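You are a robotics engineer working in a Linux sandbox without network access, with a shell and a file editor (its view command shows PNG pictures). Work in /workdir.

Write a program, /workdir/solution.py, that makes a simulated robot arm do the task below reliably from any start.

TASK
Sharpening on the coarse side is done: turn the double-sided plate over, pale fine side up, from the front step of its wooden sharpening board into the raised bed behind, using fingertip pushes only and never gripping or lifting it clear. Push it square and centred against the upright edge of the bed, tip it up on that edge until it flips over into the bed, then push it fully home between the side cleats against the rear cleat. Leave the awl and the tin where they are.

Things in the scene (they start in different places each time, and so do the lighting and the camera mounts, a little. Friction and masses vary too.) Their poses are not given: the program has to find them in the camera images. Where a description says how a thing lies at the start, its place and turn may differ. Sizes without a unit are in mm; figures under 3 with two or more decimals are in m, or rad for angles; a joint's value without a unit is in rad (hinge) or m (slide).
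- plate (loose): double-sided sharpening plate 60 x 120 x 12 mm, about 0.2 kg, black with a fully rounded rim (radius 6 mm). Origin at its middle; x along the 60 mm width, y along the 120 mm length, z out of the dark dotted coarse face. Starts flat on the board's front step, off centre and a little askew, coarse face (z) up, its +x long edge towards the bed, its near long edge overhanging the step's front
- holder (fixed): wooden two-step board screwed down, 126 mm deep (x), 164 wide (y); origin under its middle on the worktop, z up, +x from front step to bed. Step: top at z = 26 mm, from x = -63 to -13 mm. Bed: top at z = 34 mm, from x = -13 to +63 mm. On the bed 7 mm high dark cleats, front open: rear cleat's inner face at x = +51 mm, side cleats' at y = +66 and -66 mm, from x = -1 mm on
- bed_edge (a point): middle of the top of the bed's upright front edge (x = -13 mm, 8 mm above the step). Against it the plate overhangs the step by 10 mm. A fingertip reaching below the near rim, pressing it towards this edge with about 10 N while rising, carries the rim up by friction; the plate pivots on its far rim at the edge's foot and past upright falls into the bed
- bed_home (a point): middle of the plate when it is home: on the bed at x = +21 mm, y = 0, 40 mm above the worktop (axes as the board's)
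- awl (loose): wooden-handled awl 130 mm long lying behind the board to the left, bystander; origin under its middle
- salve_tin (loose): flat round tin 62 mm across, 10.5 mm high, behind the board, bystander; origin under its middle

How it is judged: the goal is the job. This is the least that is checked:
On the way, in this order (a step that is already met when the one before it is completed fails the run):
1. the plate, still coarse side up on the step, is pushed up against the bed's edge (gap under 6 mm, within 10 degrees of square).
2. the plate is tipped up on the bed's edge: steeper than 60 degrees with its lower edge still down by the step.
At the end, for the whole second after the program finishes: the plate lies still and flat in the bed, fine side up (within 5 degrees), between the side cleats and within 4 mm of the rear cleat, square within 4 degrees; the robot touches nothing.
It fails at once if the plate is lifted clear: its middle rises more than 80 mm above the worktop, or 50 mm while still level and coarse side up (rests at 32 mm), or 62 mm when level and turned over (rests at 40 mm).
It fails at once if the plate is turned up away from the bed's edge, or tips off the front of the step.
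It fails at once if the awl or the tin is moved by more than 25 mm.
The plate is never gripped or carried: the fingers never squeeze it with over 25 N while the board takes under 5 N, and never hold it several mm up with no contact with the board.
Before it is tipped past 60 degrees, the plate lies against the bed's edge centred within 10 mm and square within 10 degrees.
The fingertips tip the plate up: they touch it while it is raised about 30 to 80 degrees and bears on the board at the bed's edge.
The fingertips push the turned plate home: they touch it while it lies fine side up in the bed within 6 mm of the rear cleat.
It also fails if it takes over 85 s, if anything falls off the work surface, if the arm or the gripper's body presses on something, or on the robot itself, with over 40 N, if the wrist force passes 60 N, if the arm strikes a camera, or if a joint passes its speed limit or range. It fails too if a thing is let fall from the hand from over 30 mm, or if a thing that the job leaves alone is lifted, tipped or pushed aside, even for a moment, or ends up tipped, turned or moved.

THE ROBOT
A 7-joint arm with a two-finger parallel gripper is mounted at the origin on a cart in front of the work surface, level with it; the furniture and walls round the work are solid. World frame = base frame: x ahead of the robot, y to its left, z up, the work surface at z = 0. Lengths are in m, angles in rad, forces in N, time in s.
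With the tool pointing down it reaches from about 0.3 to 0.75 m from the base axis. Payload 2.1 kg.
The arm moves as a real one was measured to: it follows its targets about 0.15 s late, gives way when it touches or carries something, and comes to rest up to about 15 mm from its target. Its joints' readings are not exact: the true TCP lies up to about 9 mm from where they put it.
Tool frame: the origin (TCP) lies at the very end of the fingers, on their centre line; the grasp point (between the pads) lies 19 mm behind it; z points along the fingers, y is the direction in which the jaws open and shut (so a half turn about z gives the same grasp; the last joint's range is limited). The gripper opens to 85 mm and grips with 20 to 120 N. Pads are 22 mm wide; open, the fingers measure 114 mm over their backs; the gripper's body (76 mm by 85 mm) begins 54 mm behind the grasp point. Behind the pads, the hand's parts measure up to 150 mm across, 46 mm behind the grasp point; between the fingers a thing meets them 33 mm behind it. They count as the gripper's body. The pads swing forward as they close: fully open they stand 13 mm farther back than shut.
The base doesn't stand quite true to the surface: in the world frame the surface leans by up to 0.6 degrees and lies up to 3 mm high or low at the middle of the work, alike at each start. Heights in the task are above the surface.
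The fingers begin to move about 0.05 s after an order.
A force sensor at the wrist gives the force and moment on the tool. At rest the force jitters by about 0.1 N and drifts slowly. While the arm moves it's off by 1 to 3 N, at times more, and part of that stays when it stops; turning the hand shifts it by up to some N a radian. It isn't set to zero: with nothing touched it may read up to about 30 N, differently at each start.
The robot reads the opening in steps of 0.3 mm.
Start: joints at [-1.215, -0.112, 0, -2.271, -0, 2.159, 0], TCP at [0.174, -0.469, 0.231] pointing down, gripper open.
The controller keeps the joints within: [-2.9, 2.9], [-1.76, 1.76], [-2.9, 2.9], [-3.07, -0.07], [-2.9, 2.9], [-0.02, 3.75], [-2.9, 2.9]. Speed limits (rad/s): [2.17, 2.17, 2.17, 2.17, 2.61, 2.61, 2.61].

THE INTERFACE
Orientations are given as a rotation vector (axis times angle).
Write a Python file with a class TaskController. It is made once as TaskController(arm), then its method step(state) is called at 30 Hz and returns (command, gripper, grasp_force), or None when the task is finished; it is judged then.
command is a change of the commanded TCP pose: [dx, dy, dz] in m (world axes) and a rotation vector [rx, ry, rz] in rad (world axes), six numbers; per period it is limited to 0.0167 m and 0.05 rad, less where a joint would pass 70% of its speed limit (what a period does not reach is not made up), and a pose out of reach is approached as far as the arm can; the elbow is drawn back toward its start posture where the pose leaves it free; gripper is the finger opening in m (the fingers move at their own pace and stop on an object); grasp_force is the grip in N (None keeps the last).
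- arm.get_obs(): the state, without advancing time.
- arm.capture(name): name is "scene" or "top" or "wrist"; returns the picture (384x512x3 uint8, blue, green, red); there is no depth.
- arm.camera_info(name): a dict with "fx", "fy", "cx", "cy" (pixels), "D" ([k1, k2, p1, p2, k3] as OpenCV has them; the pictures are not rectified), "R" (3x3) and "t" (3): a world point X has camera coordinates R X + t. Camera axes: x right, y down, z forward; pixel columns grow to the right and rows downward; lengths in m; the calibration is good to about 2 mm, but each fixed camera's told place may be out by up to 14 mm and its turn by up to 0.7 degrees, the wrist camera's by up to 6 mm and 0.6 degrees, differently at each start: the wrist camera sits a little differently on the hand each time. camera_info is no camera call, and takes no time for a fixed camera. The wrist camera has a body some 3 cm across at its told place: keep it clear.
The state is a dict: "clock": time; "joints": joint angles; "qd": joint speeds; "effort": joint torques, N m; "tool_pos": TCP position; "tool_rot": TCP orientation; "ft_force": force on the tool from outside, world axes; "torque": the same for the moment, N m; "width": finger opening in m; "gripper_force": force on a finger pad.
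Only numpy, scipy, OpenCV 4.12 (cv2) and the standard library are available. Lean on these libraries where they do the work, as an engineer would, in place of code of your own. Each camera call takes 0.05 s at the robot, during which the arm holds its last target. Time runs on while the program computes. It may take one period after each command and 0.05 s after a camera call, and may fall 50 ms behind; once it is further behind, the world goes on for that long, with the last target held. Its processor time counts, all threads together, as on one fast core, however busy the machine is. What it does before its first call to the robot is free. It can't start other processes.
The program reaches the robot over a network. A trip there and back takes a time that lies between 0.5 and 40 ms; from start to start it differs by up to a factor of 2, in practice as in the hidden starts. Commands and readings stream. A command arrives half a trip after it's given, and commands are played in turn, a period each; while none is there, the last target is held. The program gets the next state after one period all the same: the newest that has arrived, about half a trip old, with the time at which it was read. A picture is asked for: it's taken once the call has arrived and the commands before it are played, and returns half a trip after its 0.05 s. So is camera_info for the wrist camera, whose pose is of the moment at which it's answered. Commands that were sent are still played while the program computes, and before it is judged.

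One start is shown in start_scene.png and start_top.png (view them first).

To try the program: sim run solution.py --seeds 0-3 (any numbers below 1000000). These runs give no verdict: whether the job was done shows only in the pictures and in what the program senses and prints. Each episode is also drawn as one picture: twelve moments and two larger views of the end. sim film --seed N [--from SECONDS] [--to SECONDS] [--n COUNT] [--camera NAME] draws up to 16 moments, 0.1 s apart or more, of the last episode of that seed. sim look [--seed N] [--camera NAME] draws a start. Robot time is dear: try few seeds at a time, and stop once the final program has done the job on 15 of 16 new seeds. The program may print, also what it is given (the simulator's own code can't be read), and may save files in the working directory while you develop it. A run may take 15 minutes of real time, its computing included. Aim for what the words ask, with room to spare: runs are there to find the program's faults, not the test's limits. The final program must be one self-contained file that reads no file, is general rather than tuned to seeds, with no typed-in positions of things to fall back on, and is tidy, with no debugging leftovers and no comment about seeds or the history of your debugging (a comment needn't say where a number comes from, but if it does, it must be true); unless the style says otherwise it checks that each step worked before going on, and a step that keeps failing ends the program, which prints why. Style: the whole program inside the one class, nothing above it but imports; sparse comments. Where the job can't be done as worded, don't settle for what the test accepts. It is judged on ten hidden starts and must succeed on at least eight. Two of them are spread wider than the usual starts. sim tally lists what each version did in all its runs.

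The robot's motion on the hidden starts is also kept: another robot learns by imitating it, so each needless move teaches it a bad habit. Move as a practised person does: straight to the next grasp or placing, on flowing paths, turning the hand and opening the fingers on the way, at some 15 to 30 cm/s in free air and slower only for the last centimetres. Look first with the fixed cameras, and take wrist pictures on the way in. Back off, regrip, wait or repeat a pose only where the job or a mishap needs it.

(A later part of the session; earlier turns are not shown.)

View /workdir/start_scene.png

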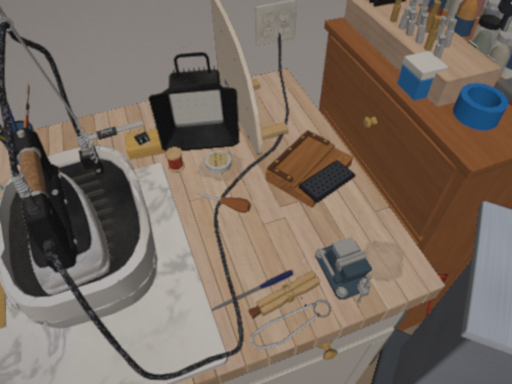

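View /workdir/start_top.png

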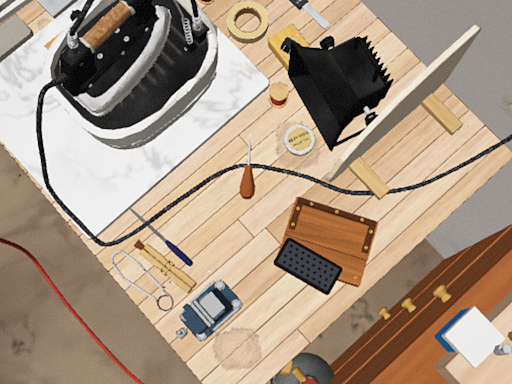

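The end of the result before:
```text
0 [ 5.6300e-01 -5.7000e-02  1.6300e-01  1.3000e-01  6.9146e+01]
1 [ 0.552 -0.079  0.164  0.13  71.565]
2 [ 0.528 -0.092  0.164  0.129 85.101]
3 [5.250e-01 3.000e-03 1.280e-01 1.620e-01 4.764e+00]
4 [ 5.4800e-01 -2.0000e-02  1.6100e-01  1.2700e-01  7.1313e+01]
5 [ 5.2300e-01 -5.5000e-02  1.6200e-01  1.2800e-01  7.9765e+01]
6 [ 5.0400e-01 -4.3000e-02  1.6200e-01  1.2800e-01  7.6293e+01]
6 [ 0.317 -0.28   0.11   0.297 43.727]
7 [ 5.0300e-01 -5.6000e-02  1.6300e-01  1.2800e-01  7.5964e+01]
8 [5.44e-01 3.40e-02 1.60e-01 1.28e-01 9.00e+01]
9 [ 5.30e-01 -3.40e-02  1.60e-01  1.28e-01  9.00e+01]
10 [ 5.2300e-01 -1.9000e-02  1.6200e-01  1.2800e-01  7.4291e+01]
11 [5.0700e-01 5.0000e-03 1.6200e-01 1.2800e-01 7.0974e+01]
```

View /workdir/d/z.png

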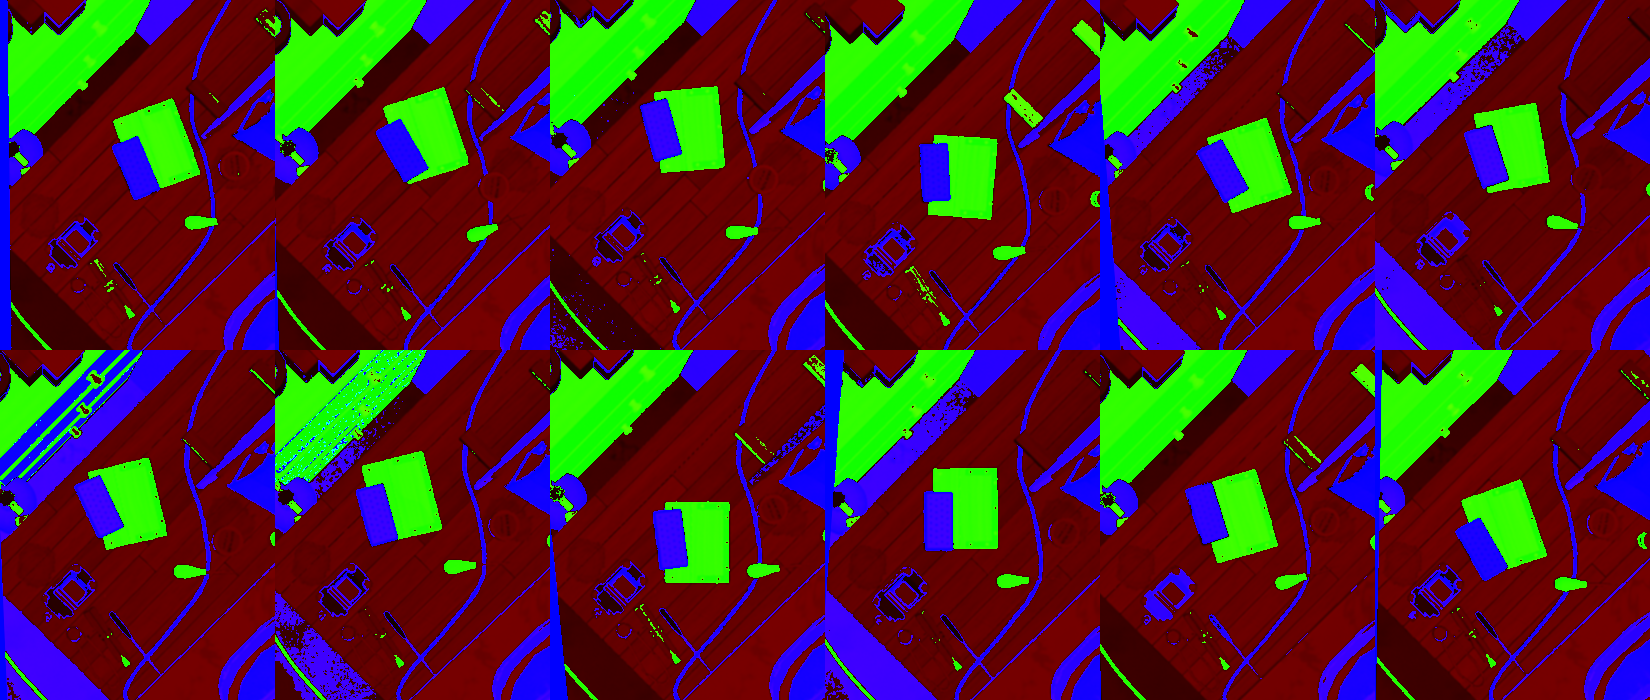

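```bash
cd /workdir; cat > exp1.py <<'E'
import numpy as np, cv2, pickle
from scipy.spatial.transform import Rotation as R
class TaskController:
    def __init__(s, arm):
        s.arm=arm; s.g=None; s.log=[]; s.pics=[]; s.w=.085
    def step(s, st):
        s.st=st
        if s.g is None:
            s.p=st['tool_pos'].copy(); s.r=R.from_rotvec(st['tool_rot']); s.g=s.run()
        try: p,r=next(s.g)
        except StopIteration:
            pickle.dump((s.log,s.pics),open('/workdir/d/e1.pkl','wb')); return None
        c=np.r_[p-s.p,(r*s.r.inv()).as_rotvec()]; s.p=p.copy(); s.r=r
        s.log.append((st,p.copy(),r.as_rotvec()))
        return c,s.w,20
    def move(s,p,r,T):
        p0,r0=s.p.copy(),s.r; d=(r*r0.inv()).as_rotvec(); n=int(T*30)
        for i in range(1,n+1):
            u=i/n; u=u**3*(10-15*u+6*u*u)
            yield p0+(p-p0)*u, R.from_rotvec(d*u)*r0
    def wait(s,T):
        for i in range(int(T*30)): yield s.p,s.r
    def pic(s):
        a=s.arm.get_obs(); im=s.arm.capture('wrist'); b=s.arm.get_obs(); c=s.arm.camera_info('wrist'); d=s.arm.get_obs()
        s.pics.append((im,c,a,b,d)); print(a['clock'],b['clock'],d['clock'],b['tool_pos']-s.p,b['width'])
    def run(s):
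        B=R.from_euler('z',-20.9,degrees=True); o=np.array([.563,-.057,0])
        W=lambda *x:o+B.apply(np.array(x)/1000)
        O=lambda t:B*R.from_euler('y',-t,degrees=True)*R.from_euler('x',np.pi)
        s.pic()
        yield from s.move(W(-90,0,210),O(15),3)
        yield from s.wait(.5); s.pic()
        s.w=.04
        yield from s.move(W(-70,0,150),O(15),1)
        yield from s.wait(.5); s.pic()
        s.w=0
        yield from s.wait(.7); s.pic()
        g=s.move(W(-50,80,90),O(15),1)
        for i,x in enumerate(g):
            yield x
            if i==17: s.pic()
        yield from s.wait(.5); s.pic()
        yield from s.move(W(15,0,80),O(15),1)
        yield from s.wait(.5); s.pic()
        f0=s.st['ft_force']
        for i in range(200):
            yield s.p+[0,0,-.0005],s.r
            if s.st['ft_force'][2]-f0[2]>12: break
        yield from s.wait(.5); s.pic()
        yield from s.move(W(15,0,80),O(15),1)
        yield from s.wait(.5)
        for d in np.eye(3):
            yield from s.move(s.p+d*.03,s.r,2)
            yield from s.move(s.p-d*.03,s.r,2)
E
sim run exp1.py --seeds 0; cat > v1.py <<'E'
import pickle,cv2,numpy as np
log,pics=pickle.load(open('d/e1.pkl','rb'))
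cv2.imwrite('d/z.png',np.vstack([np.hstack([p[0] for p in pics[i:i+4]]) for i in (0,4)]))
from scipy.spatial.transform import Rotation as R
np.set_printoptions(precision=1,suppress=True,linewidth=200)
for st,p,r in log[::6]:
    print('%.2f'%st['clock'],p*1000,(st['tool_pos']-p)*1000,np.degrees((R.from_rotvec(st['tool_rot'])*R.from_rotvec(r).inv()).as_rotvec()),st['ft_force']-log[0][0]['ft_force'])
E
python3 v1.py; python3 -c "import matplotlib"
```

View /workdir/d/z.png

```text
seed 0: ran (28.4 s)
  peaks (forces smoothed over 0.04 s; joint_speed as a share of its limit): {'wrist_N': 15.73, 'joint_speed': 0.27}
  printed:
    0.0 0.0583 0.075 [-2.05413735e-06 -5.73809426e-06 -9.37423270e-07] 0.08543999999999999
    3.575 3.6417 3.6583 [-0.00664181 -0.0004874  -0.00030195] 0.084906
    5.1583 5.225 5.2417 [-0.00527994 -0.00047088 -0.00087797] 0.040049999999999995
    5.9417 6.0083 6.025 [-0.00497655 -0.0004619  -0.00016787] 0.0
    6.625 6.6917 6.7083 [-0.02110784 -0.01397855  0.0167573 ] 0.0
    7.6083 7.675 7.6917 [-0.0056235  -0.00171785 -0.0011838 ] 0.0
    9.1917 9.2583 9.275 [-0.00607271 -0.00115981 -0.00039984] 0.0
    13.5083 13.575 13.5833 [-0.00729348 -0.00024114  0.01245259] -0.0
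seed 0 drawn, picture: /workdir/pics/film_13_0.png
1 run
0.00 [ 174.1 -468.5  229.8] [-0. -0.  0.] [ 0.  0. -0.] [0. 0. 0.]
0.28 [ 175.4 -466.7  229.7] [-1.3 -1.9  0.1] [ 0.   0.  -0.2] [0. 0. 0.]
0.47 [ 181.4 -457.9  229.3] [ -7.2 -10.6   0.4] [ 0.3  0.3 -1.1] [-0.2 -0.3 -0. ]
0.68 [ 194.5 -438.9  228.4] [-14.5 -23.7  -1.6] [ 1.1  0.9 -2.3] [-1.4 -0.4  0.2]
0.88 [ 215.3 -408.7  227.1] [-21.6 -34.8  -2.6] [ 2.1  2.  -3.4] [-0.9 -0.9 -0.6]
1.07 [ 243.2 -368.   225.3] [-27.5 -43.7  -1.1] [ 2.8  2.7 -4.5] [-1.1  0.5  0.3]
1.27 [ 276.8 -319.1  223.1] [-31.5 -50.4  -0.8] [ 3.1  3.1 -5.4] [-2.  -0.4 -0.2]
1.48 [ 313.8 -265.2  220.7] [-34.1 -53.7  -0.5] [ 3.2  3.3 -5.4] [-1.6  0.   0.2]
1.68 [ 351.8 -209.9  218.2] [-35.5 -53.2   0.1] [ 2.8  3.4 -5.2] [-2.4 -0.9 -0.5]
1.88 [ 388.  -157.3  215.9] [-35.9 -52.    2.7] [ 1.9  3.2 -4.9] [-3.7 -2.2  1.8]
2.08 [ 419.9 -110.8  213.8] [-34.  -45.5   4. ] [ 1.2  2.8 -4.3] [-3.  -0.5 -1.2]
2.27 [445.6 -73.5 212.2] [-31.5 -34.1   3.2] [ 0.6  2.1 -3.4] [-2.5  0.4 -0.4]
2.48 [463.8 -47.  211. ] [-26.9 -23.7   2.2] [ 0.6  1.2 -2.4] [-4.4 -0.1 -1.3]
2.67 [474.3 -31.6 210.3] [-18.9 -13.8   2. ] [ 0.5  0.9 -1.2] [-3.6 -0.4 -1.5]
2.88 [478.4 -25.6 210. ] [-11.7  -5.6   0.3] [ 0.3  0.8 -0.1] [-3.8 -1.3 -1.3]
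3.08 [478.9 -24.9 210. ] [-7.2 -0.2 -0.9] [0.1 0.8 0.6] [-3.8 -0.6 -1.2]
3.27 [478.9 -24.9 210. ] [-6.6 -0.4 -0.7] [-0.1  0.8  0.8] [-4.1 -1.2 -1.3]
3.48 [478.9 -24.9 210. ] [-6.6 -0.7 -0.3] [-0.1  0.8  0.8] [-4.2 -1.2 -1.3]
3.76 [479.3 -25.  208.8] [-7.  -0.3  0.8] [-0.   0.9  0.8] [-4.2 -1.2 -1.4]
3.96 [482.8 -26.4 197.4] [-10.3   0.8  11.6] [-0.1  0.9  0.8] [-4.4 -1.  -1. ]
4.16 [489.4 -28.9 176.3] [-13.9   1.9  24.5] [-0.2  0.9  0.8] [-4.3 -2.2 -0.7]
4.36 [495.3 -31.2 157.3] [-13.6   1.5  22. ] [-0.2  1.1  0.8] [-4.3 -1.2 -1.5]
4.56 [497.6 -32.  150.2] [-10.5   0.2   6.4] [-0.   1.1  0.8] [-3.7 -0.4 -2.2]
4.76 [497.6 -32.  150. ] [-7.2 -1.  -2.4] [0.1 1.1 0.8] [-4.2 -1.4 -1.6]
4.96 [497.6 -32.  150. ] [-5.4 -0.4 -1.2] [0.  0.9 0.8] [-4.1 -1.  -1.2]
5.16 [497.6 -32.  150. ] [-5.3 -0.4 -1. ] [0.  0.9 0.8] [-4.5 -1.3 -1.5]
5.44 [497.6 -32.  150. ] [-5.2 -0.4 -0.7] [0.  0.8 0.8] [-4.4 -1.1 -1.2]
5.64 [497.6 -32.  150. ] [-5.1 -0.5 -0.5] [0.  0.8 0.8] [-4.3 -1.1 -1.3]
5.84 [497.6 -32.  150. ] [-5.  -0.5 -0.3] [0.  0.8 0.8] [-4.1 -1.2 -1.2]
6.12 [498.5 -30.7 148.8] [-5.8 -1.7  1.1] [0.  0.7 0.8] [-4.3 -1.1 -1.2]
6.33 [507.5 -17.8 137.4] [-15.  -13.5  11.9] [-0.1  0.8  0.8] [-4.7 -2.  -0.4]
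6.53 [524.2   6.  116.3] [-27.1 -25.7  25.3] [-0.4  0.7  0.9] [-5.3 -2.6 -0.7]
6.81 [539.1  27.3  97.3] [-21.3 -13.8  15.3] [-0.2  0.9  0.9] [-3.6 -0.5 -2. ]
7.01 [544.7  35.4  90.2] [-15.   -9.7   8.8] [-0.2  1.   0.8] [-4.2 -1.5 -0.8]
7.21 [544.8  35.6  90. ] [-8.   0.4 -0.3] [-0.1  1.2  0.8] [-4.1 -0.4 -1.5]
7.41 [544.8  35.6  90. ] [-5.9 -1.7 -1.1] [-0.2  1.1  0.6] [-4.3 -1.2 -0.9]
7.61 [544.8  35.5  90. ] [-5.7 -1.8 -1.2] [-0.3  1.1  0.6] [-4.1 -1.1 -1.3]
7.89 [547.6  27.1  89.1] [-8.3  6.4 -0.4] [-0.5  1.   0.7] [-4.  -0.7 -1.1]
8.09 [556.9  -1.3  86.2] [-15.9  26.2   3.2] [-0.6  0.9 -0.2] [-4.6  0.2 -0.9]
8.29 [568.6 -36.7  82.6] [-20.2  32.8   6.8] [-0.9  0.7 -0.8] [-3.4 -0.3 -1.6]
8.49 [575.9 -58.9  80.4] [-16.1  17.    5.3] [-0.9  0.7 -0.9] [-4.3 -1.5 -0.6]
8.69 [577.  -62.4  80. ] [-8.7 -0.6  1.1] [-0.7  0.8 -0.8] [-3.9 -2.2 -1.4]
8.89 [577.  -62.4  80. ] [-6.2 -2.2 -0.4] [-0.5  0.8 -0.7] [-4.3 -1.  -1.2]
9.09 [577.  -62.4  80. ] [-6.1 -1.7 -0.4] [-0.4  0.8 -0.6] [-4.4 -1.2 -1. ]
9.38 [577.  -62.4  78. ] [-6.1 -1.2  1.6] [-0.4  0.9 -0.6] [-4.1 -1.  -1.1]
9.57 [577.  -62.4  75. ] [-6.2 -1.4  4. ] [-0.4  0.9 -0.6] [-4.  -1.1 -1. ]
9.78 [577.  -62.4  72. ] [-6.3 -1.2  3.8] [-0.4  0.9 -0.6] [-4.1 -1.1 -1.1]
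9.97 [577.  -62.4  69. ] [-6.4 -1.2  3.4] [-0.4  0.9 -0.6] [-4.5 -1.  -1.1]
10.18 [577.  -62.4  66. ] [-6.4 -1.1  3.5] [-0.3  0.9 -0.6] [-4.1 -0.8 -1. ]
10.38 [577.  -62.4  63. ] [-6.5 -1.   3.6] [-0.3  0.9 -0.6] [-4.  -1.2 -1.1]
10.57 [577.  -62.4  60. ] [-6.6 -1.   3.5] [-0.3  0.9 -0.6] [-4.2 -1.2 -0.9]
10.78 [577.  -62.4  57. ] [-6.7 -0.9  3.6] [-0.3  0.9 -0.6] [-4.3 -1.3 -0.9]
10.97 [577.  -62.4  54. ] [-6.8 -0.8  3.6] [-0.3  0.9 -0.6] [-4.  -1.3 -1. ]
11.18 [577.  -62.4  51. ] [-7.  -0.7  3.6] [-0.2  0.9 -0.6] [-4.5 -1.  -1.3]
11.38 [577.  -62.4  48. ] [-7.1 -0.6  3.6] [-0.2  0.9 -0.6] [-4.2 -1.4 -1.2]
11.57 [577.  -62.4  45. ] [-7.3 -0.5  3.6] [-0.2  0.9 -0.6] [-4.1 -1.1 -1. ]
11.78 [577.  -62.4  42. ] [-7.4 -0.5  3.7] [-0.2  0.9 -0.6] [-4.  -1.3 -0.9]
11.97 [577.  -62.4  39. ] [-7.4 -0.4  3.7] [-0.1  0.9 -0.6] [-3.8 -1.3 -1.3]
12.18 [577.  -62.4  36. ] [-7.4 -0.3  3.7] [-0.1  0.9 -0.6] [-4.  -1.2 -1.2]
12.38 [577.  -62.4  33. ] [-7.3 -0.3  3.8] [-0.1  0.9 -0.6] [-6.7 -0.6  4.2]
12.57 [577.  -62.4  30. ] [-7.2 -0.3  6.8] [-0.1  0.9 -0.6] [-8.4 -0.4  4.8]
12.78 [577.  -62.4  27. ] [-7.2 -0.3  9.7] [-0.2  0.9 -0.6] [-9.3 -0.3  7.7]
12.97 [577.  -62.4  24. ] [-7.3 -0.3 12.5] [-0.2  1.  -0.6] [-9.9 -0.1 10.6]
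13.18 [577.  -62.4  24. ] [-7.3 -0.3 12.5] [-0.2  1.  -0.6] [-10.6  -0.1  12.5]
13.38 [577.  -62.4  24. ] [-7.3 -0.2 12.5] [-0.2  1.  -0.6] [-10.8  -0.   12.7]
13.65 [577.  -62.4  24.5] [-7.3 -0.2 12. ] [-0.2  1.  -0.6] [-11.4   0.1  12.9]
13.85 [577.  -62.4  33.1] [-7.3 -0.2  3.4] [-0.2  1.  -0.6] [-11.3  -0.   12.4]
14.05 [577.  -62.4  52. ] [ -7.   -0.2 -15.1] [-0.1  1.  -0.6] [-9.2 -0.1  3.7]
14.25 [577.  -62.4  70.9] [  0.8  -0.9 -25.5] [-0.1 -0.  -0.5] [-3.7 -1.3 -2.2]
14.45 [577.  -62.4  79.5] [  8.  -2. -13.] [-0.2 -1.4 -0.4] [-4.  -0.9 -1.4]
14.65 [577.  -62.4  80. ] [ 7.8 -2.8 -1.5] [-0.4 -1.3 -0.4] [-4.  -1.3 -0.7]
14.85 [577.  -62.4  80. ] [ 5.8 -2.5 -2.3] [-0.4 -1.  -0.4] [-4.2 -1.2 -1.6]
15.05 [577.  -62.4  80. ] [ 5.6 -2.5 -2.5] [-0.4 -1.  -0.4] [-3.9 -1.2 -1.1]
15.25 [577.3 -62.4  80. ] [ 5.3 -2.5 -2.5] [-0.4 -1.  -0.4] [-3.9 -1.1 -1.2]
15.45 [578.8 -62.4  80. ] [ 3.8 -2.5 -2.5] [-0.4 -1.  -0.4] [-3.9 -1.1 -1.3]
15.65 [581.9 -62.4  80. ] [ 0.7 -2.5 -2.5] [-0.4 -1.  -0.4] [-3.8 -1.3 -1.3]
15.85 [586.5 -62.4  80. ] [-3.6 -2.5 -2.2] [-0.3 -1.1 -0.4] [-4.1 -1.1 -1.5]
16.05 [592.  -62.4  80. ] [-5.9 -2.5  0.4] [-0.3 -1.3 -0.4] [-4.  -1.4 -1.3]
16.25 [597.5 -62.4  80. ] [-7.2 -2.2  2.5] [-0.3 -1.3 -0.4] [-4.  -1.3 -1.2]
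16.45 [602.1 -62.4  80. ] [-6.4 -2.2  2. ] [-0.3 -1.3 -0.4] [-4.5 -1.3 -1.3]
16.65 [605.3 -62.4  80. ] [-4.6 -2.2  1.5] [-0.4 -1.3 -0.4] [-4.1 -1.1 -1.2]
16.85 [606.8 -62.4  80. ] [-2.7 -2.3  1.3] [-0.4 -1.3 -0.4] [-4.  -1.1 -1.1]
17.05 [607.  -62.4  80. ] [-1.3 -2.3  1.2] [-0.4 -1.3 -0.4] [-3.9 -1.3 -1.1]
17.25 [606.8 -62.4  80. ] [-0.7 -2.4  1.1] [-0.4 -1.2 -0.4] [-4.3 -1.  -1.2]
17.45 [605.3 -62.4  80. ] [ 0.7 -2.4  1. ] [-0.4 -1.2 -0.4] [-4.1 -1.1 -1.2]
17.65 [602.1 -62.4  80. ] [ 3.7 -2.4  0.9] [-0.4 -1.2 -0.4] [-4.1 -1.1 -1.4]
17.85 [597.5 -62.4  80. ] [ 7.9 -2.4  0.6] [-0.4 -1.1 -0.4] [-4.  -0.9 -1.3]
18.05 [592.  -62.4  80. ] [10.3 -2.2 -1.9] [-0.4 -0.8 -0.4] [-4.  -1.1 -1. ]
18.25 [586.5 -62.4  80. ] [11.2 -1.8 -5.1] [-0.3 -0.3 -0.5] [-4.4 -1.5 -1.5]
18.45 [581.9 -62.4  80. ] [10.2 -1.2 -5.4] [-0.2 -0.  -0.5] [-4.2 -1.1 -1.1]
18.65 [578.8 -62.4  80. ] [ 7.7 -0.6 -4.8] [-0.2  0.2 -0.5] [-4.2 -0.8 -1.6]
18.85 [577.3 -62.4  80. ] [ 5.1 -0.1 -4.7] [-0.1  0.3 -0.5] [-4.1 -0.8 -1.2]
19.05 [577.  -62.4  80. ] [ 3.4 -0.1 -4.6] [-0.1  0.4 -0.5] [-3.9 -1.3 -1.1]
19.25 [577.  -62.1  80. ] [ 3.  -0.3 -4.5] [-0.1  0.4 -0.5] [-3.9 -1.  -1.1]
19.45 [577.  -60.6  80. ] [ 3.  -1.8 -4.5] [-0.1  0.4 -0.5] [-4.  -1.1 -1.1]
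19.65 [577.  -57.5  80. ] [ 3.  -4.8 -4.6] [-0.1  0.4 -0.5] [-3.9 -1.1 -1.1]
19.85 [577.  -52.8  80. ] [ 3.1 -6.5 -4.6] [-0.1  0.5 -0.2] [-4.3 -1.5 -1.5]
20.05 [577.  -47.4  80. ] [ 3.2 -6.6 -4.6] [-0.1  0.5  0.3] [-4.3 -1.5 -1.6]
20.25 [577.  -41.9  80. ] [ 3.3 -6.4 -4.6] [-0.1  0.5  0.8] [-4.3 -1.3 -1.2]
20.45 [577.  -37.2  80. ] [ 3.5 -5.  -4.6] [0.  0.5 1. ] [-4.3 -1.  -1.1]
20.65 [577.  -34.1  80. ] [ 3.6 -3.  -4.6] [0.2 0.4 0.9] [-4.  -1.3 -1.3]
20.85 [577.  -32.6  80. ] [ 3.7 -1.3 -4.6] [0.2 0.4 0.9] [-4.2 -1.3 -0.9]
21.05 [577.  -32.4  80. ] [ 3.7 -0.2 -4.6] [0.2 0.4 0.9] [-4.2 -1.1 -1.1]
21.25 [577.  -32.6  80. ] [ 3.7  0.2 -4.6] [0.2 0.4 0.9] [-4.1 -1.2 -1.2]
21.45 [577.  -34.1  80. ] [ 3.7  1.7 -4.6] [0.2 0.4 0.9] [-4.  -1.2 -1.1]
21.65 [577.  -37.2  80. ] [ 3.6  3.6 -4.6] [0.2 0.4 0.8] [-4.1 -0.6 -1.2]
21.85 [577.  -41.9  80. ] [ 3.5  5.3 -4.5] [0.1 0.4 0.5] [-3.6 -0.9 -0.7]
22.05 [577.  -47.4  80. ] [ 3.2  6.6 -4.4] [0.  0.4 0.2] [-4.2 -0.9 -1. ]
22.25 [577.  -52.8  80. ] [ 2.8  6.4 -4.4] [-0.   0.4 -0.4] [-4.4 -1.  -1. ]
22.45 [577.  -57.5  80. ] [ 2.3  5.  -4.4] [-0.   0.4 -0.8] [-4.  -0.6 -1.1]
22.65 [577.  -60.6  80. ] [ 1.8  3.  -4.4] [-0.2  0.4 -0.8] [-4.3 -1.  -1. ]
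22.85 [577.  -62.1  80. ] [ 1.5  1.1 -4.4] [-0.3  0.5 -0.8] [-3.7 -0.7 -1.3]
23.05 [577.  -62.4  80. ] [ 1.3 -0.  -4.4] [-0.3  0.5 -0.7] [-4.2 -1.  -0.9]
23.25 [577.  -62.4  80.3] [ 1.3 -0.2 -4.7] [-0.3  0.5 -0.7] [-3.9 -0.9 -1.2]
23.45 [577.  -62.4  81.7] [ 1.4 -0.2 -6. ] [-0.3  0.5 -0.7] [-4.1 -0.9 -1.1]
23.65 [577.  -62.4  84.9] [ 2.  -0.2 -7.8] [-0.3  0.3 -0.7] [-4.2 -1.2 -1.4]
23.85 [577.  -62.4  89.5] [ 3.4 -0.3 -9.1] [-0.3  0.  -0.6] [-3.8 -0.7 -1.2]
24.05 [577.  -62.4  95. ] [ 5.5 -0.6 -9.6] [-0.4 -0.5 -0.6] [-4.3 -0.6 -1.6]
24.25 [577.  -62.4 100.5] [ 7.8 -0.8 -9.3] [-0.4 -1.  -0.5] [-3.5 -0.9 -1.1]
24.45 [577.  -62.4 105.1] [ 8.2 -1.2 -8.4] [-0.4 -1.1 -0.5] [-4.4 -1.3 -1.2]
24.65 [577.  -62.4 108.3] [ 8.  -1.6 -6.6] [-0.5 -1.1 -0.5] [-4.3 -0.9 -1.1]
24.85 [577.  -62.4 109.7] [ 7.8 -1.7 -4.8] [-0.5 -1.1 -0.5] [-4.  -1.  -1.4]
25.05 [577.  -62.4 110. ] [ 7.6 -1.7 -3.7] [-0.5 -1.1 -0.5] [-3.9 -1.1 -1.5]
25.25 [577.  -62.4 109.7] [ 7.5 -1.6 -3.3] [-0.5 -1.  -0.5] [-3.9 -1.2 -1.4]
25.45 [577.  -62.4 108.3] [ 7.3 -1.6 -2. ] [-0.5 -1.  -0.5] [-3.9 -1.  -1.3]
25.65 [577.  -62.4 105.1] [ 6.3 -1.5  0.3] [-0.5 -0.9 -0.5] [-3.9 -1.1 -1.3]
25.85 [577.  -62.4 100.5] [ 4.3 -1.3  3.2] [-0.4 -0.7 -0.5] [-3.9 -1.2 -1.1]
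26.05 [577.  -62.4  95. ] [ 1.4 -1.   6.1] [-0.4 -0.4 -0.5] [-4.2 -1.2 -0.9]
26.25 [577.  -62.4  89.5] [-1.1 -0.9  6.6] [-0.4  0.1 -0.5] [-4.  -1.3 -0.7]
26.45 [577.  -62.4  84.9] [-3.8 -0.9  4.9] [-0.4  0.8 -0.5] [-3.9 -1.3 -1.2]
26.65 [577.  -62.4  81.7] [-5.  -0.7  3.5] [-0.4  1.1 -0.5] [-4.  -0.9 -1. ]
26.85 [577.  -62.4  80.3] [-5.  -0.5  1.8] [-0.3  1.1 -0.4] [-4.6 -1.  -1.1]
27.05 [577.  -62.4  80. ] [-4.9 -0.3  0.5] [-0.3  1.1 -0.4] [-4.2 -1.1 -1. ]
Traceback (most recent call last):
  File "<string>", line 1, in <module>
    import matplotlib
ModuleNotFoundError: No module named 'matplotlib'
```

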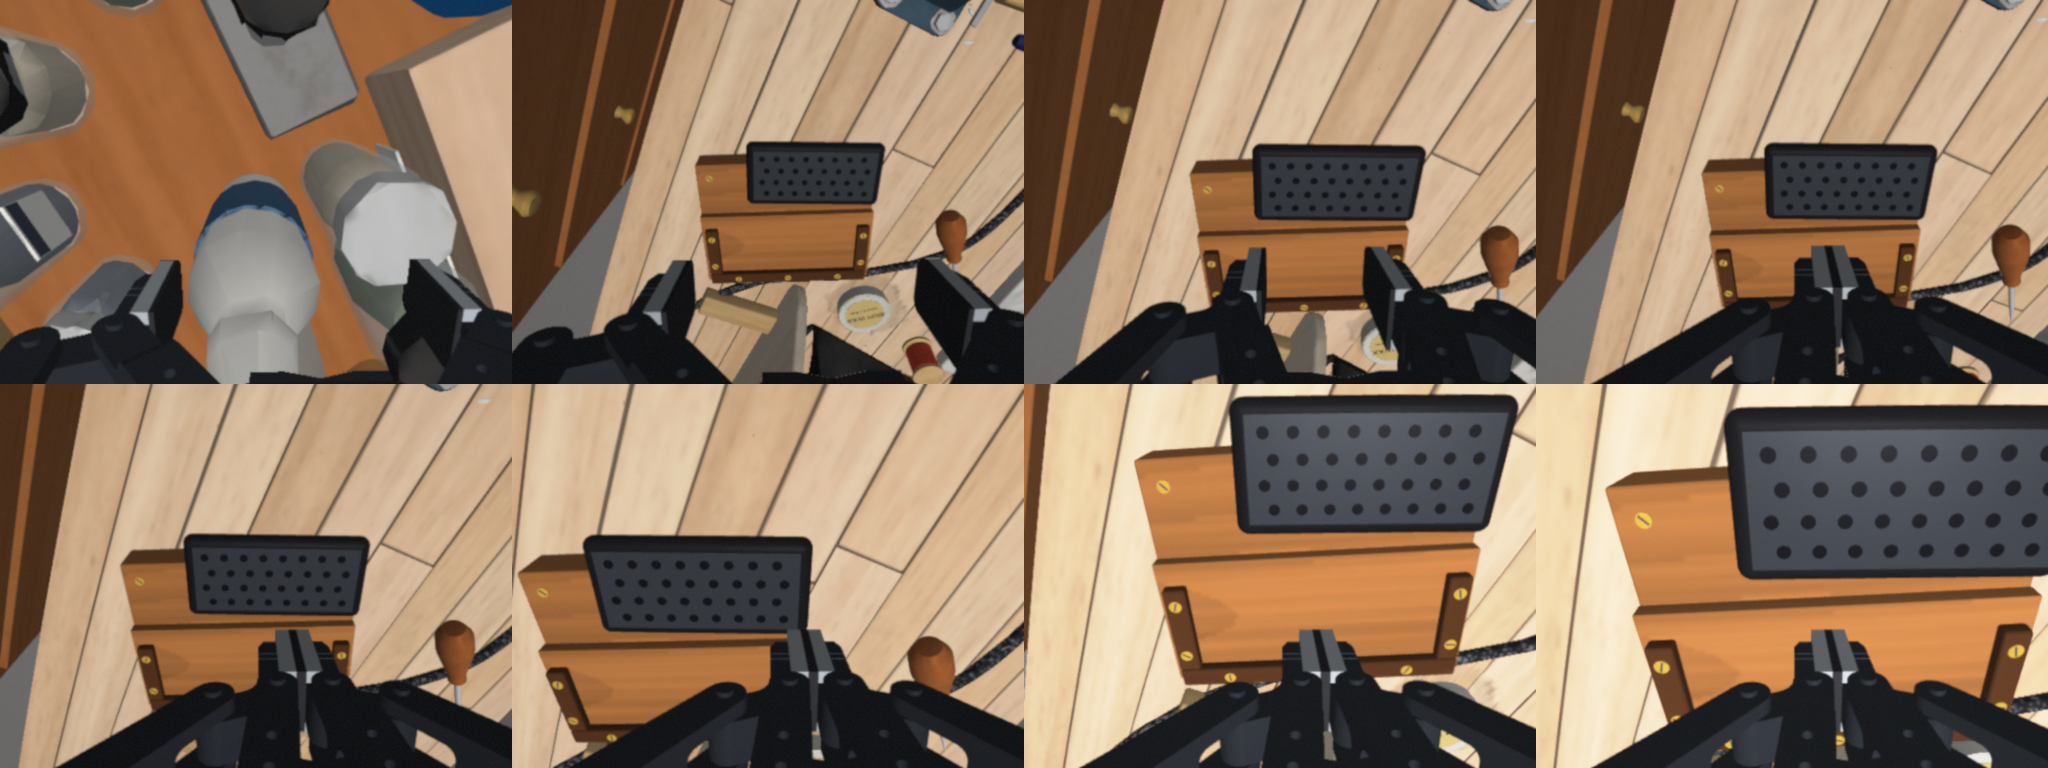

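```bash
cd /workdir; cat > v2.py <<'E'
import pickle,cv2,numpy as np
from scipy.spatial.transform import Rotation as R
np.set_printoptions(precision=4,suppress=True,linewidth=200)
log,pics=pickle.load(open('d/e1.pkl','rb'))
for im,c,a,b,d in pics:
    Rt=R.from_rotvec(d['tool_rot']).as_matrix()
    print(Rt.T@(-c['R'].T@c['t']-d['tool_pos']), R.from_matrix(Rt.T@c['R'].T).as_rotvec(),c['fx'],c['cx'],c['cy'])
ims=[]
for k in range(6):
    im,c=pickle.load(open(f'd/p{k}.pkl','rb'))['wrist']; print(c['fx'],c['cx'],c['cy'],c['D'])
    ims.append(cv2.resize(im[235:345,100:500],None,fx=2.5,fy=2.5,interpolation=cv2.INTER_CUBIC))
ims.append(cv2.resize(pics[1][0][235:345,100:500],None,fx=2.5,fy=2.5,interpolation=cv2.INTER_CUBIC))
ims.append(cv2.resize(pics[7][0][235:345,100:500],None,fx=2.5,fy=2.5,interpolation=cv2.INTER_CUBIC))
z=np.vstack([np.hstack(ims[i:i+2]) for i in (0,2,4,6)])
cv2.imwrite('d/z.png',(255*(z/255.)**.6).astype('u1'))
def jac(q):
    T=np.eye(4); zs=[];ps=[]
    for a,d,al,t in zip((0,0,0,.0825,-.0825,0,.088),(.333,0,.316,0,.384,0,0),(0,-1,1,1,-1,1,1),q):
        A=np.eye(4);A[:3,:3]=R.from_euler('XZ',[al*np.pi/2,t]).as_matrix();A[:3,3]=[a,-d*al,d*(al==0)]
        T=T@A; zs.append(T[:3,2]);ps.append(T[:3,3])
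    return np.array(zs),np.array(ps),T
st=log[0][0]; z,p,T=jac(st['joints']); print(T[:3,:3].T@(st['tool_pos']-T[:3,3]))
A=[];Y=[];ts=[]
t=np.array([l[0]['clock'] for l in log]); qd=np.array([l[0]['qd'] for l in log]); qq=np.array([l[0]['joints'] for l in log])
print(qq[[100,200,400]])
from scipy.ndimage import gaussian_filter1d as g
v=g(np.gradient(qq,t,axis=0),1.5,axis=0)
for i,(st,pc,rc) in enumerate(log):
    if i%8 or 12.2<t[i]<14.3: continue
    z,p,T=jac(st['joints']); J=np.vstack([np.cross(z,st['tool_pos']-p).T,z.T])
    e=np.r_[log[i-1][1]-st['tool_pos'],(R.from_rotvec(log[i-1][2])*R.from_rotvec(st['tool_rot']).inv()).as_rotvec()]
    K=J.T@np.diag([750]*3+[15]*3)@J+np.diag([40,30,50,25,35,25,10]); D=J.T@np.diag([37]*3+[2]*3)@J+np.diag([4,6,5,5,3,2,1])
    if i:print('%.2f'%t[i],np.round(K@np.linalg.pinv(J)@e-D@v[i],2),np.round(v[i],3))
E
python3 v2.py
```

View /workdir/d/z.png

```text
[-0.0652  0.0095 -0.1427] [-0.2071  0.2075 -1.5608] 369.09534747649747 260.478300755549 193.7157474464518
[-0.0652  0.0095 -0.1427] [-0.2071  0.2074 -1.5608] 369.09534747649747 260.478300755549 193.7157474464518
[-0.0652  0.0095 -0.1427] [-0.2071  0.2074 -1.5609] 369.09534747649747 260.478300755549 193.7157474464518
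[-0.0652  0.0095 -0.1427] [-0.2071  0.2074 -1.5608] 369.09534747649747 260.478300755549 193.7157474464518
[-0.0652  0.0095 -0.1427] [-0.2071  0.2074 -1.5609] 369.09534747649747 260.478300755549 193.7157474464518
[-0.0652  0.0095 -0.1427] [-0.2071  0.2074 -1.5609] 369.09534747649747 260.478300755549 193.7157474464518
[-0.0652  0.0095 -0.1427] [-0.2071  0.2074 -1.5609] 369.09534747649747 260.478300755549 193.7157474464518
[-0.0652  0.0095 -0.1427] [-0.2071  0.2074 -1.5609] 369.09534747649747 260.478300755549 193.7157474464518
369.09534747649747 260.478300755549 193.7157474464518 [-0.0283  0.      0.      0.      0.    ]
369.09534747649747 260.478300755549 193.7157474464518 [-0.0283  0.      0.      0.      0.    ]
369.09534747649747 260.478300755549 193.7157474464518 [-0.0283  0.      0.      0.      0.    ]
369.09534747649747 260.478300755549 193.7157474464518 [-0.0283  0.      0.      0.      0.    ]
369.09534747649747 260.478300755549 193.7157474464518 [-0.0283  0.      0.      0.      0.    ]
369.09534747649747 260.478300755549 193.7157474464518 [-0.0283  0.      0.      0.      0.    ]
[-0.     -0.      0.2804]
[[-0.4195 -0.3334  0.4053 -2.6169  0.0767  2.5419  0.2727]
 [-0.1518  0.1244  0.2085 -2.4712 -0.3877  2.7932  0.7535]
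 [-0.0206  0.3498 -0.0886 -2.3519 -0.2131  2.9313  0.4766]]
0.34 [ 1.19 -0.03  1.18 -0.82  0.38 -0.31 -0.08] [-0. -0.  0. -0. -0. -0. -0.]
0.61 [ 5.37 -1.29  5.23 -3.49  2.   -1.26 -0.28] [ 0.046 -0.017  0.053 -0.058 -0.    -0.     0.   ]
0.88 [ 8.42 -1.88  8.09 -4.6   3.74 -0.95 -0.37] [ 0.149 -0.234  0.117 -0.263  0.041  0.015 -0.   ]
1.14 [10.77 -0.98  9.88 -5.1   4.69 -1.08 -0.49] [ 0.278 -0.383  0.187 -0.435  0.134  0.148 -0.   ]
1.41 [12.03 -0.79 10.37 -3.43  5.35 -0.6  -0.23] [ 0.431 -0.409  0.251 -0.437  0.208  0.188  0.002]
1.68 [12.23 -0.44 10.06 -0.2   5.61  0.58 -0.01] [ 0.547 -0.299  0.299 -0.303  0.185  0.227  0.141]
1.94 [12.22  0.9   9.96  2.05  5.48  1.64  0.09] [ 0.528 -0.081  0.305 -0.102  0.097  0.254  0.222]
2.21 [7.96 0.7  7.27 5.75 3.29 3.38 0.16] [ 0.422  0.091  0.268 -0.     0.006  0.295  0.24 ]
2.48 [4.25 0.04 5.47 6.33 0.92 3.58 0.26] [ 0.239  0.208  0.159  0.135 -0.053  0.188  0.155]
2.74 [ 1.19 -0.59  3.14  4.22  0.32  2.77  0.35] [ 0.155  0.196  0.024  0.125 -0.165  0.093  0.144]
3.01 [-0.69 -1.    0.54  3.    0.14  2.08  0.41] [ 0.073  0.076 -0.016  0.047 -0.106  0.026  0.083]
3.27 [-0.59 -0.59  1.03  2.84  0.27  1.96  0.41] [ 0.109  0.012 -0.124  0.    -0.076  0.     0.042]
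3.54 [-0.62 -0.52  0.94  2.74  0.21  1.96  0.41] [ 0.106  0.014 -0.107  0.    -0.064  0.     0.048]
3.89 [-0.77  1.24  0.94  1.52 -0.01  2.11  0.46] [ 0.067  0.027 -0.071  0.    -0.062  0.019  0.044]
4.16 [-1.29  5.22  1.34 -1.91 -0.33  2.17  0.51] [ 0.02   0.248 -0.048 -0.    -0.173  0.224  0.12 ]
4.42 [-0.98  1.62  1.08  1.04 -0.54  2.36  0.54] [ 0.     0.373 -0.052  0.    -0.254  0.339  0.175]
4.69 [-0.09 -2.54  0.97  4.2  -0.21  2.32  0.48] [ 0.046  0.125 -0.07   0.028 -0.109  0.093  0.075]
4.96 [-0.54 -1.05  0.65  2.68 -0.29  1.72  0.5 ] [ 0.086  0.    -0.083  0.005 -0.025  0.     0.021]
5.31 [-0.34 -0.89  0.6   2.58 -0.32  1.66  0.51] [ 0.054  0.    -0.055  0.    -0.014 -0.     0.011]
5.58 [-0.36 -0.78  0.66  2.46 -0.29  1.6   0.51] [ 0.063 -0.    -0.066 -0.    -0.019  0.     0.013]
5.84 [-0.37 -0.66  0.64  2.33 -0.3   1.54  0.51] [ 0.062 -0.    -0.064  0.    -0.018 -0.     0.013]
6.19 [ 0.58  0.33  1.52  2.23 -0.49  1.74  0.62] [ 0.036  0.002 -0.031  0.    -0.023  0.     0.023]
6.46 [ 5.02  5.12  7.36  3.15 -1.18  3.73  1.06] [ 0.131  0.2    0.002  0.074 -0.286  0.106  0.384]
6.81 [ 2.39  0.23  2.21  4.36 -1.68  3.38  0.86] [ 0.109  0.427  0.001  0.255 -0.308  0.088  0.396]
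7.08 [ 0.15 -1.27  0.22  3.43 -0.93  2.34  0.58] [ 0.197  0.243 -0.099  0.176 -0.183  0.023  0.267]
7.34 [ 0.26 -1.73  0.43  3.23 -0.66  2.02  0.49] [ 0.081  0.012 -0.1    0.018 -0.     0.004  0.001]
7.61 [ 0.29 -1.54  0.53  3.11 -0.33  1.97  0.49] [ 0.079 -0.    -0.074 -0.     0.     0.004 -0.   ]
7.96 [-3.94 -1.45 -3.46  4.    0.1   1.67  0.  ] [ 0.032  0.    -0.084  0.004  0.     0.01  -0.001]
8.22 [-9.48 -0.15 -7.52  5.24  0.93  1.72 -0.89] [-0.099  0.085 -0.194  0.093  0.132  0.048 -0.365]
8.49 [-2.98 -0.87 -1.48  4.41  0.86  2.4  -0.55] [-0.238  0.194 -0.053  0.186  0.207  0.052 -0.477]
8.76 [ 1.28 -1.48  2.61  2.67  0.47  2.06 -0.28] [-0.018  0.066 -0.006  0.064  0.069  0.005 -0.103]
9.03 [ 0.87 -1.17  1.93  2.87  0.36  1.96 -0.3 ] [ 0.006  0.    -0.     0.     0.03   0.001 -0.023]
9.38 [ 0.53 -0.48  1.53  2.43  0.22  1.87 -0.27] [ 0.028  0.    -0.026  0.     0.014  0.    -0.01 ]
9.64 [ 0.57  0.25  1.66  1.96  0.15  1.84 -0.25] [ 0.047  0.033 -0.047  0.     0.009  0.031 -0.003]
9.91 [ 0.49 -0.24  1.58  2.3   0.12  1.89 -0.25] [ 0.044  0.038 -0.046 -0.     0.01   0.04  -0.004]
10.18 [ 0.48 -0.14  1.53  2.28  0.09  1.88 -0.24] [ 0.042  0.034 -0.043  0.     0.011  0.035 -0.004]
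10.44 [ 0.45 -0.19  1.47  2.37  0.06  1.89 -0.24] [ 0.039  0.036 -0.04   0.     0.011  0.037 -0.005]
10.71 [ 0.43 -0.24  1.41  2.47  0.03  1.91 -0.23] [ 0.037  0.035 -0.038 -0.     0.012  0.037 -0.005]
10.97 [ 0.4  -0.26  1.35  2.56 -0.    1.92 -0.22] [ 0.035  0.035 -0.035 -0.     0.013  0.037 -0.006]
11.24 [ 0.38 -0.31  1.28  2.7  -0.03  1.94 -0.22] [ 0.033  0.036 -0.033  0.     0.013  0.037 -0.006]
11.51 [ 0.35 -0.36  1.2   2.83 -0.06  1.96 -0.21] [ 0.031  0.036 -0.031  0.     0.014  0.037 -0.007]
11.78 [ 0.33 -0.37  1.13  2.88 -0.09  1.97 -0.2 ] [ 0.03   0.038 -0.029  0.004  0.015  0.034 -0.007]
12.04 [ 0.32 -0.39  1.06  2.88 -0.12  1.96 -0.2 ] [ 0.028  0.039 -0.027  0.005  0.016  0.034 -0.008]
14.52 [ 0.4   0.29  1.91 -2.9   0.51 -2.16 -0.33] [ 0.002 -0.17   0.    -0.001  0.015 -0.17  -0.027]
14.78 [ 0.44  0.02  1.8  -2.19  0.57 -1.71 -0.34] [ 0.001 -0.002 -0.    -0.019  0.    -0.003 -0.   ]
15.05 [ 0.45 -0.23  1.8  -1.97  0.57 -1.61 -0.34] [ 0.  0. -0. -0.  0. -0. -0.]
15.32 [ 0.47 -0.28  1.84 -1.78  0.58 -1.55 -0.34] [-0.  0. -0. -0.  0.  0.  0.]
15.58 [ 0.58 -0.62  2.04 -0.45  0.65 -1.14 -0.35] [ 0.    -0.    -0.     0.     0.001 -0.    -0.   ]
15.85 [ 0.78 -0.88  2.4   1.63  0.72 -0.54 -0.37] [ 0.002  0.    -0.     0.017  0.011 -0.001 -0.008]
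16.12 [ 0.85  0.84  2.51  1.38  0.78 -0.6  -0.38] [ 0.     0.013  0.009  0.064  0.018 -0.047 -0.011]
16.38 [ 0.76  0.64  2.42  1.3   0.77 -0.58 -0.38] [ 0.     0.067  0.008  0.096  0.018 -0.031 -0.009]
16.65 [ 0.72  0.58  2.37  0.79  0.73 -0.78 -0.38] [ 0.     0.05   0.006  0.077  0.013 -0.028 -0.007]
16.92 [ 0.69  0.78  2.31  0.28  0.7  -0.99 -0.37] [-0.     0.023  0.002  0.035  0.006 -0.014 -0.004]
17.18 [ 0.7   0.84  2.29  0.13  0.69 -1.07 -0.37] [ 0.     0.003  0.     0.004  0.001 -0.002 -0.001]
17.45 [ 0.65  0.98  2.2  -0.45  0.66 -1.24 -0.36] [-0.     0.     0.    -0.    -0.    -0.002 -0.   ]
17.72 [ 0.52  1.32  1.95 -2.25  0.56 -1.72 -0.35] [ 0.    -0.    -0.    -0.     0.    -0.007  0.   ]
17.98 [ 0.3   0.46  1.48 -3.23  0.41 -1.81 -0.31] [ 0.    -0.     0.    -0.035  0.    -0.     0.   ]
18.25 [ 0.08 -1.58  0.95 -2.45  0.25 -1.16 -0.28] [-0.    -0.027  0.    -0.06   0.    -0.     0.   ]
18.52 [-0.16 -1.38  0.45 -1.75  0.11 -0.68 -0.27] [-0.    -0.068 -0.    -0.088 -0.     0.    -0.   ]
18.78 [-0.3  -1.73  0.17 -0.71  0.03 -0.08 -0.26] [ 0.    -0.039 -0.    -0.053  0.    -0.     0.   ]
19.05 [-0.24 -2.    0.2  -0.15  0.01  0.24 -0.27] [ 0.    -0.012 -0.001 -0.015  0.     0.     0.   ]
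19.32 [-0.04 -2.05  0.38 -0.17 -0.    0.26 -0.25] [-0. -0. -0. -0. -0. -0.  0.]
19.58 [ 1.32 -2.08  1.58 -0.23 -0.11  0.33 -0.17] [ 0.002 -0.     0.    -0.001  0.     0.    -0.   ]
19.85 [ 1.95 -2.1   1.91 -0.28 -0.16  0.31  0.12] [ 0.039 -0.003  0.    -0.004  0.     0.    -0.   ]
20.12 [ 1.96 -2.06  1.34 -0.33 -0.16  0.24  0.5 ] [ 0.048 -0.004 -0.    -0.006  0.    -0.     0.   ]
20.38 [ 1.68 -2.03  0.54 -0.35 -0.32  0.14  0.61] [ 0.052 -0.003 -0.    -0.004  0.    -0.     0.047]
20.65 [ 0.97 -2.   -0.44 -0.37 -0.45  0.02  0.57] [ 0.036 -0.002 -0.    -0.002 -0.014  0.     0.051]
20.92 [ 0.44 -1.96 -0.96 -0.39 -0.42 -0.05  0.54] [ 0.014 -0.001  0.    -0.001 -0.011 -0.     0.025]
21.18 [ 0.28 -1.96 -1.1  -0.39 -0.42 -0.07  0.54] [ 0.    -0.    -0.    -0.    -0.001  0.     0.002]
21.45 [-0.35 -1.95 -1.64 -0.37 -0.37 -0.1   0.5 ] [-0.    -0.    -0.003 -0.    -0.     0.    -0.   ]
21.72 [-1.25 -1.92 -2.04 -0.32 -0.23 -0.1   0.3 ] [ 0.    -0.    -0.022  0.    -0.     0.    -0.   ]
21.98 [-2.14 -1.89 -2.23 -0.2  -0.01 -0.04 -0.02] [-0.009 -0.    -0.027 -0.     0.     0.    -0.   ]
22.25 [-1.95 -1.98 -1.67  0.08  0.02  0.15 -0.42] [-0.053 -0.    -0.    -0.    -0.    -0.    -0.001]
22.52 [-1.42 -2.11 -0.65  0.38  0.19  0.37 -0.47] [-0.046  0.    -0.     0.    -0.    -0.    -0.045]
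22.78 [-0.71 -2.22  0.28  0.58  0.34  0.54 -0.43] [-0.026  0.     0.    -0.    -0.    -0.    -0.032]
23.05 [-0.32 -2.25  0.76  0.64  0.37  0.61 -0.41] [-0.006  0.     0.    -0.    -0.    -0.    -0.008]
23.32 [-0.33 -2.44  0.76  0.75  0.38  0.62 -0.41] [ 0. -0.  0. -0.  0.  0. -0.]
23.58 [-0.37 -3.01  0.75  0.96  0.42  0.49 -0.42] [-0.    -0.015  0.     0.    -0.     0.    -0.002]
23.85 [-0.44 -2.94  0.77  0.3   0.53 -0.25 -0.44] [-0.002 -0.037 -0.     0.    -0.    -0.    -0.006]
24.12 [-0.46 -2.32  0.86 -1.05  0.68 -1.4  -0.45] [-0.002 -0.049 -0.    -0.    -0.    -0.001 -0.008]
24.38 [-0.31 -1.85  1.08 -1.72  0.83 -1.86 -0.47] [-0.    -0.061 -0.     0.    -0.    -0.055 -0.008]
24.65 [-0.04 -1.15  1.34 -2.08  0.94 -1.89 -0.47] [-0.    -0.05   0.    -0.    -0.    -0.051 -0.006]
24.92 [ 0.01 -0.72  1.27 -2.31  0.97 -1.9  -0.47] [-0.006 -0.021  0.008 -0.001  0.    -0.022 -0.002]
25.18 [ 0.03 -0.66  1.24 -2.33  0.94 -1.88 -0.47] [-0.008 -0.001  0.008 -0.001  0.    -0.001 -0.   ]
25.45 [ 0.02 -0.19  1.2  -2.51  0.89 -1.86 -0.46] [-0.006 -0.     0.006 -0.004  0.     0.     0.   ]
25.72 [ 0.04  0.85  1.16 -2.46  0.8  -1.51 -0.43] [-0.004 -0.     0.004 -0.018 -0.     0.     0.   ]
25.98 [ 0.09  2.07  1.14 -1.89  0.68 -0.73 -0.38] [-0.     0.004  0.001 -0.027  0.    -0.    -0.   ]
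26.25 [ 0.22  1.49  1.17 -0.56  0.55  0.5  -0.31] [-0.     0.053  0.    -0.    -0.     0.     0.   ]
26.52 [ 0.36  0.07  1.21  1.41  0.44  1.78 -0.26] [ 0.     0.046  0.     0.     0.     0.013 -0.   ]
26.78 [ 0.19 -0.45  0.98  1.81  0.39  1.81 -0.22] [-0.     0.035 -0.     0.     0.     0.036 -0.   ]
27.05 [ 0.09 -0.92  0.86  2.14  0.38  1.84 -0.22] [ 0.     0.012  0.     0.    -0.     0.013  0.   ]
```

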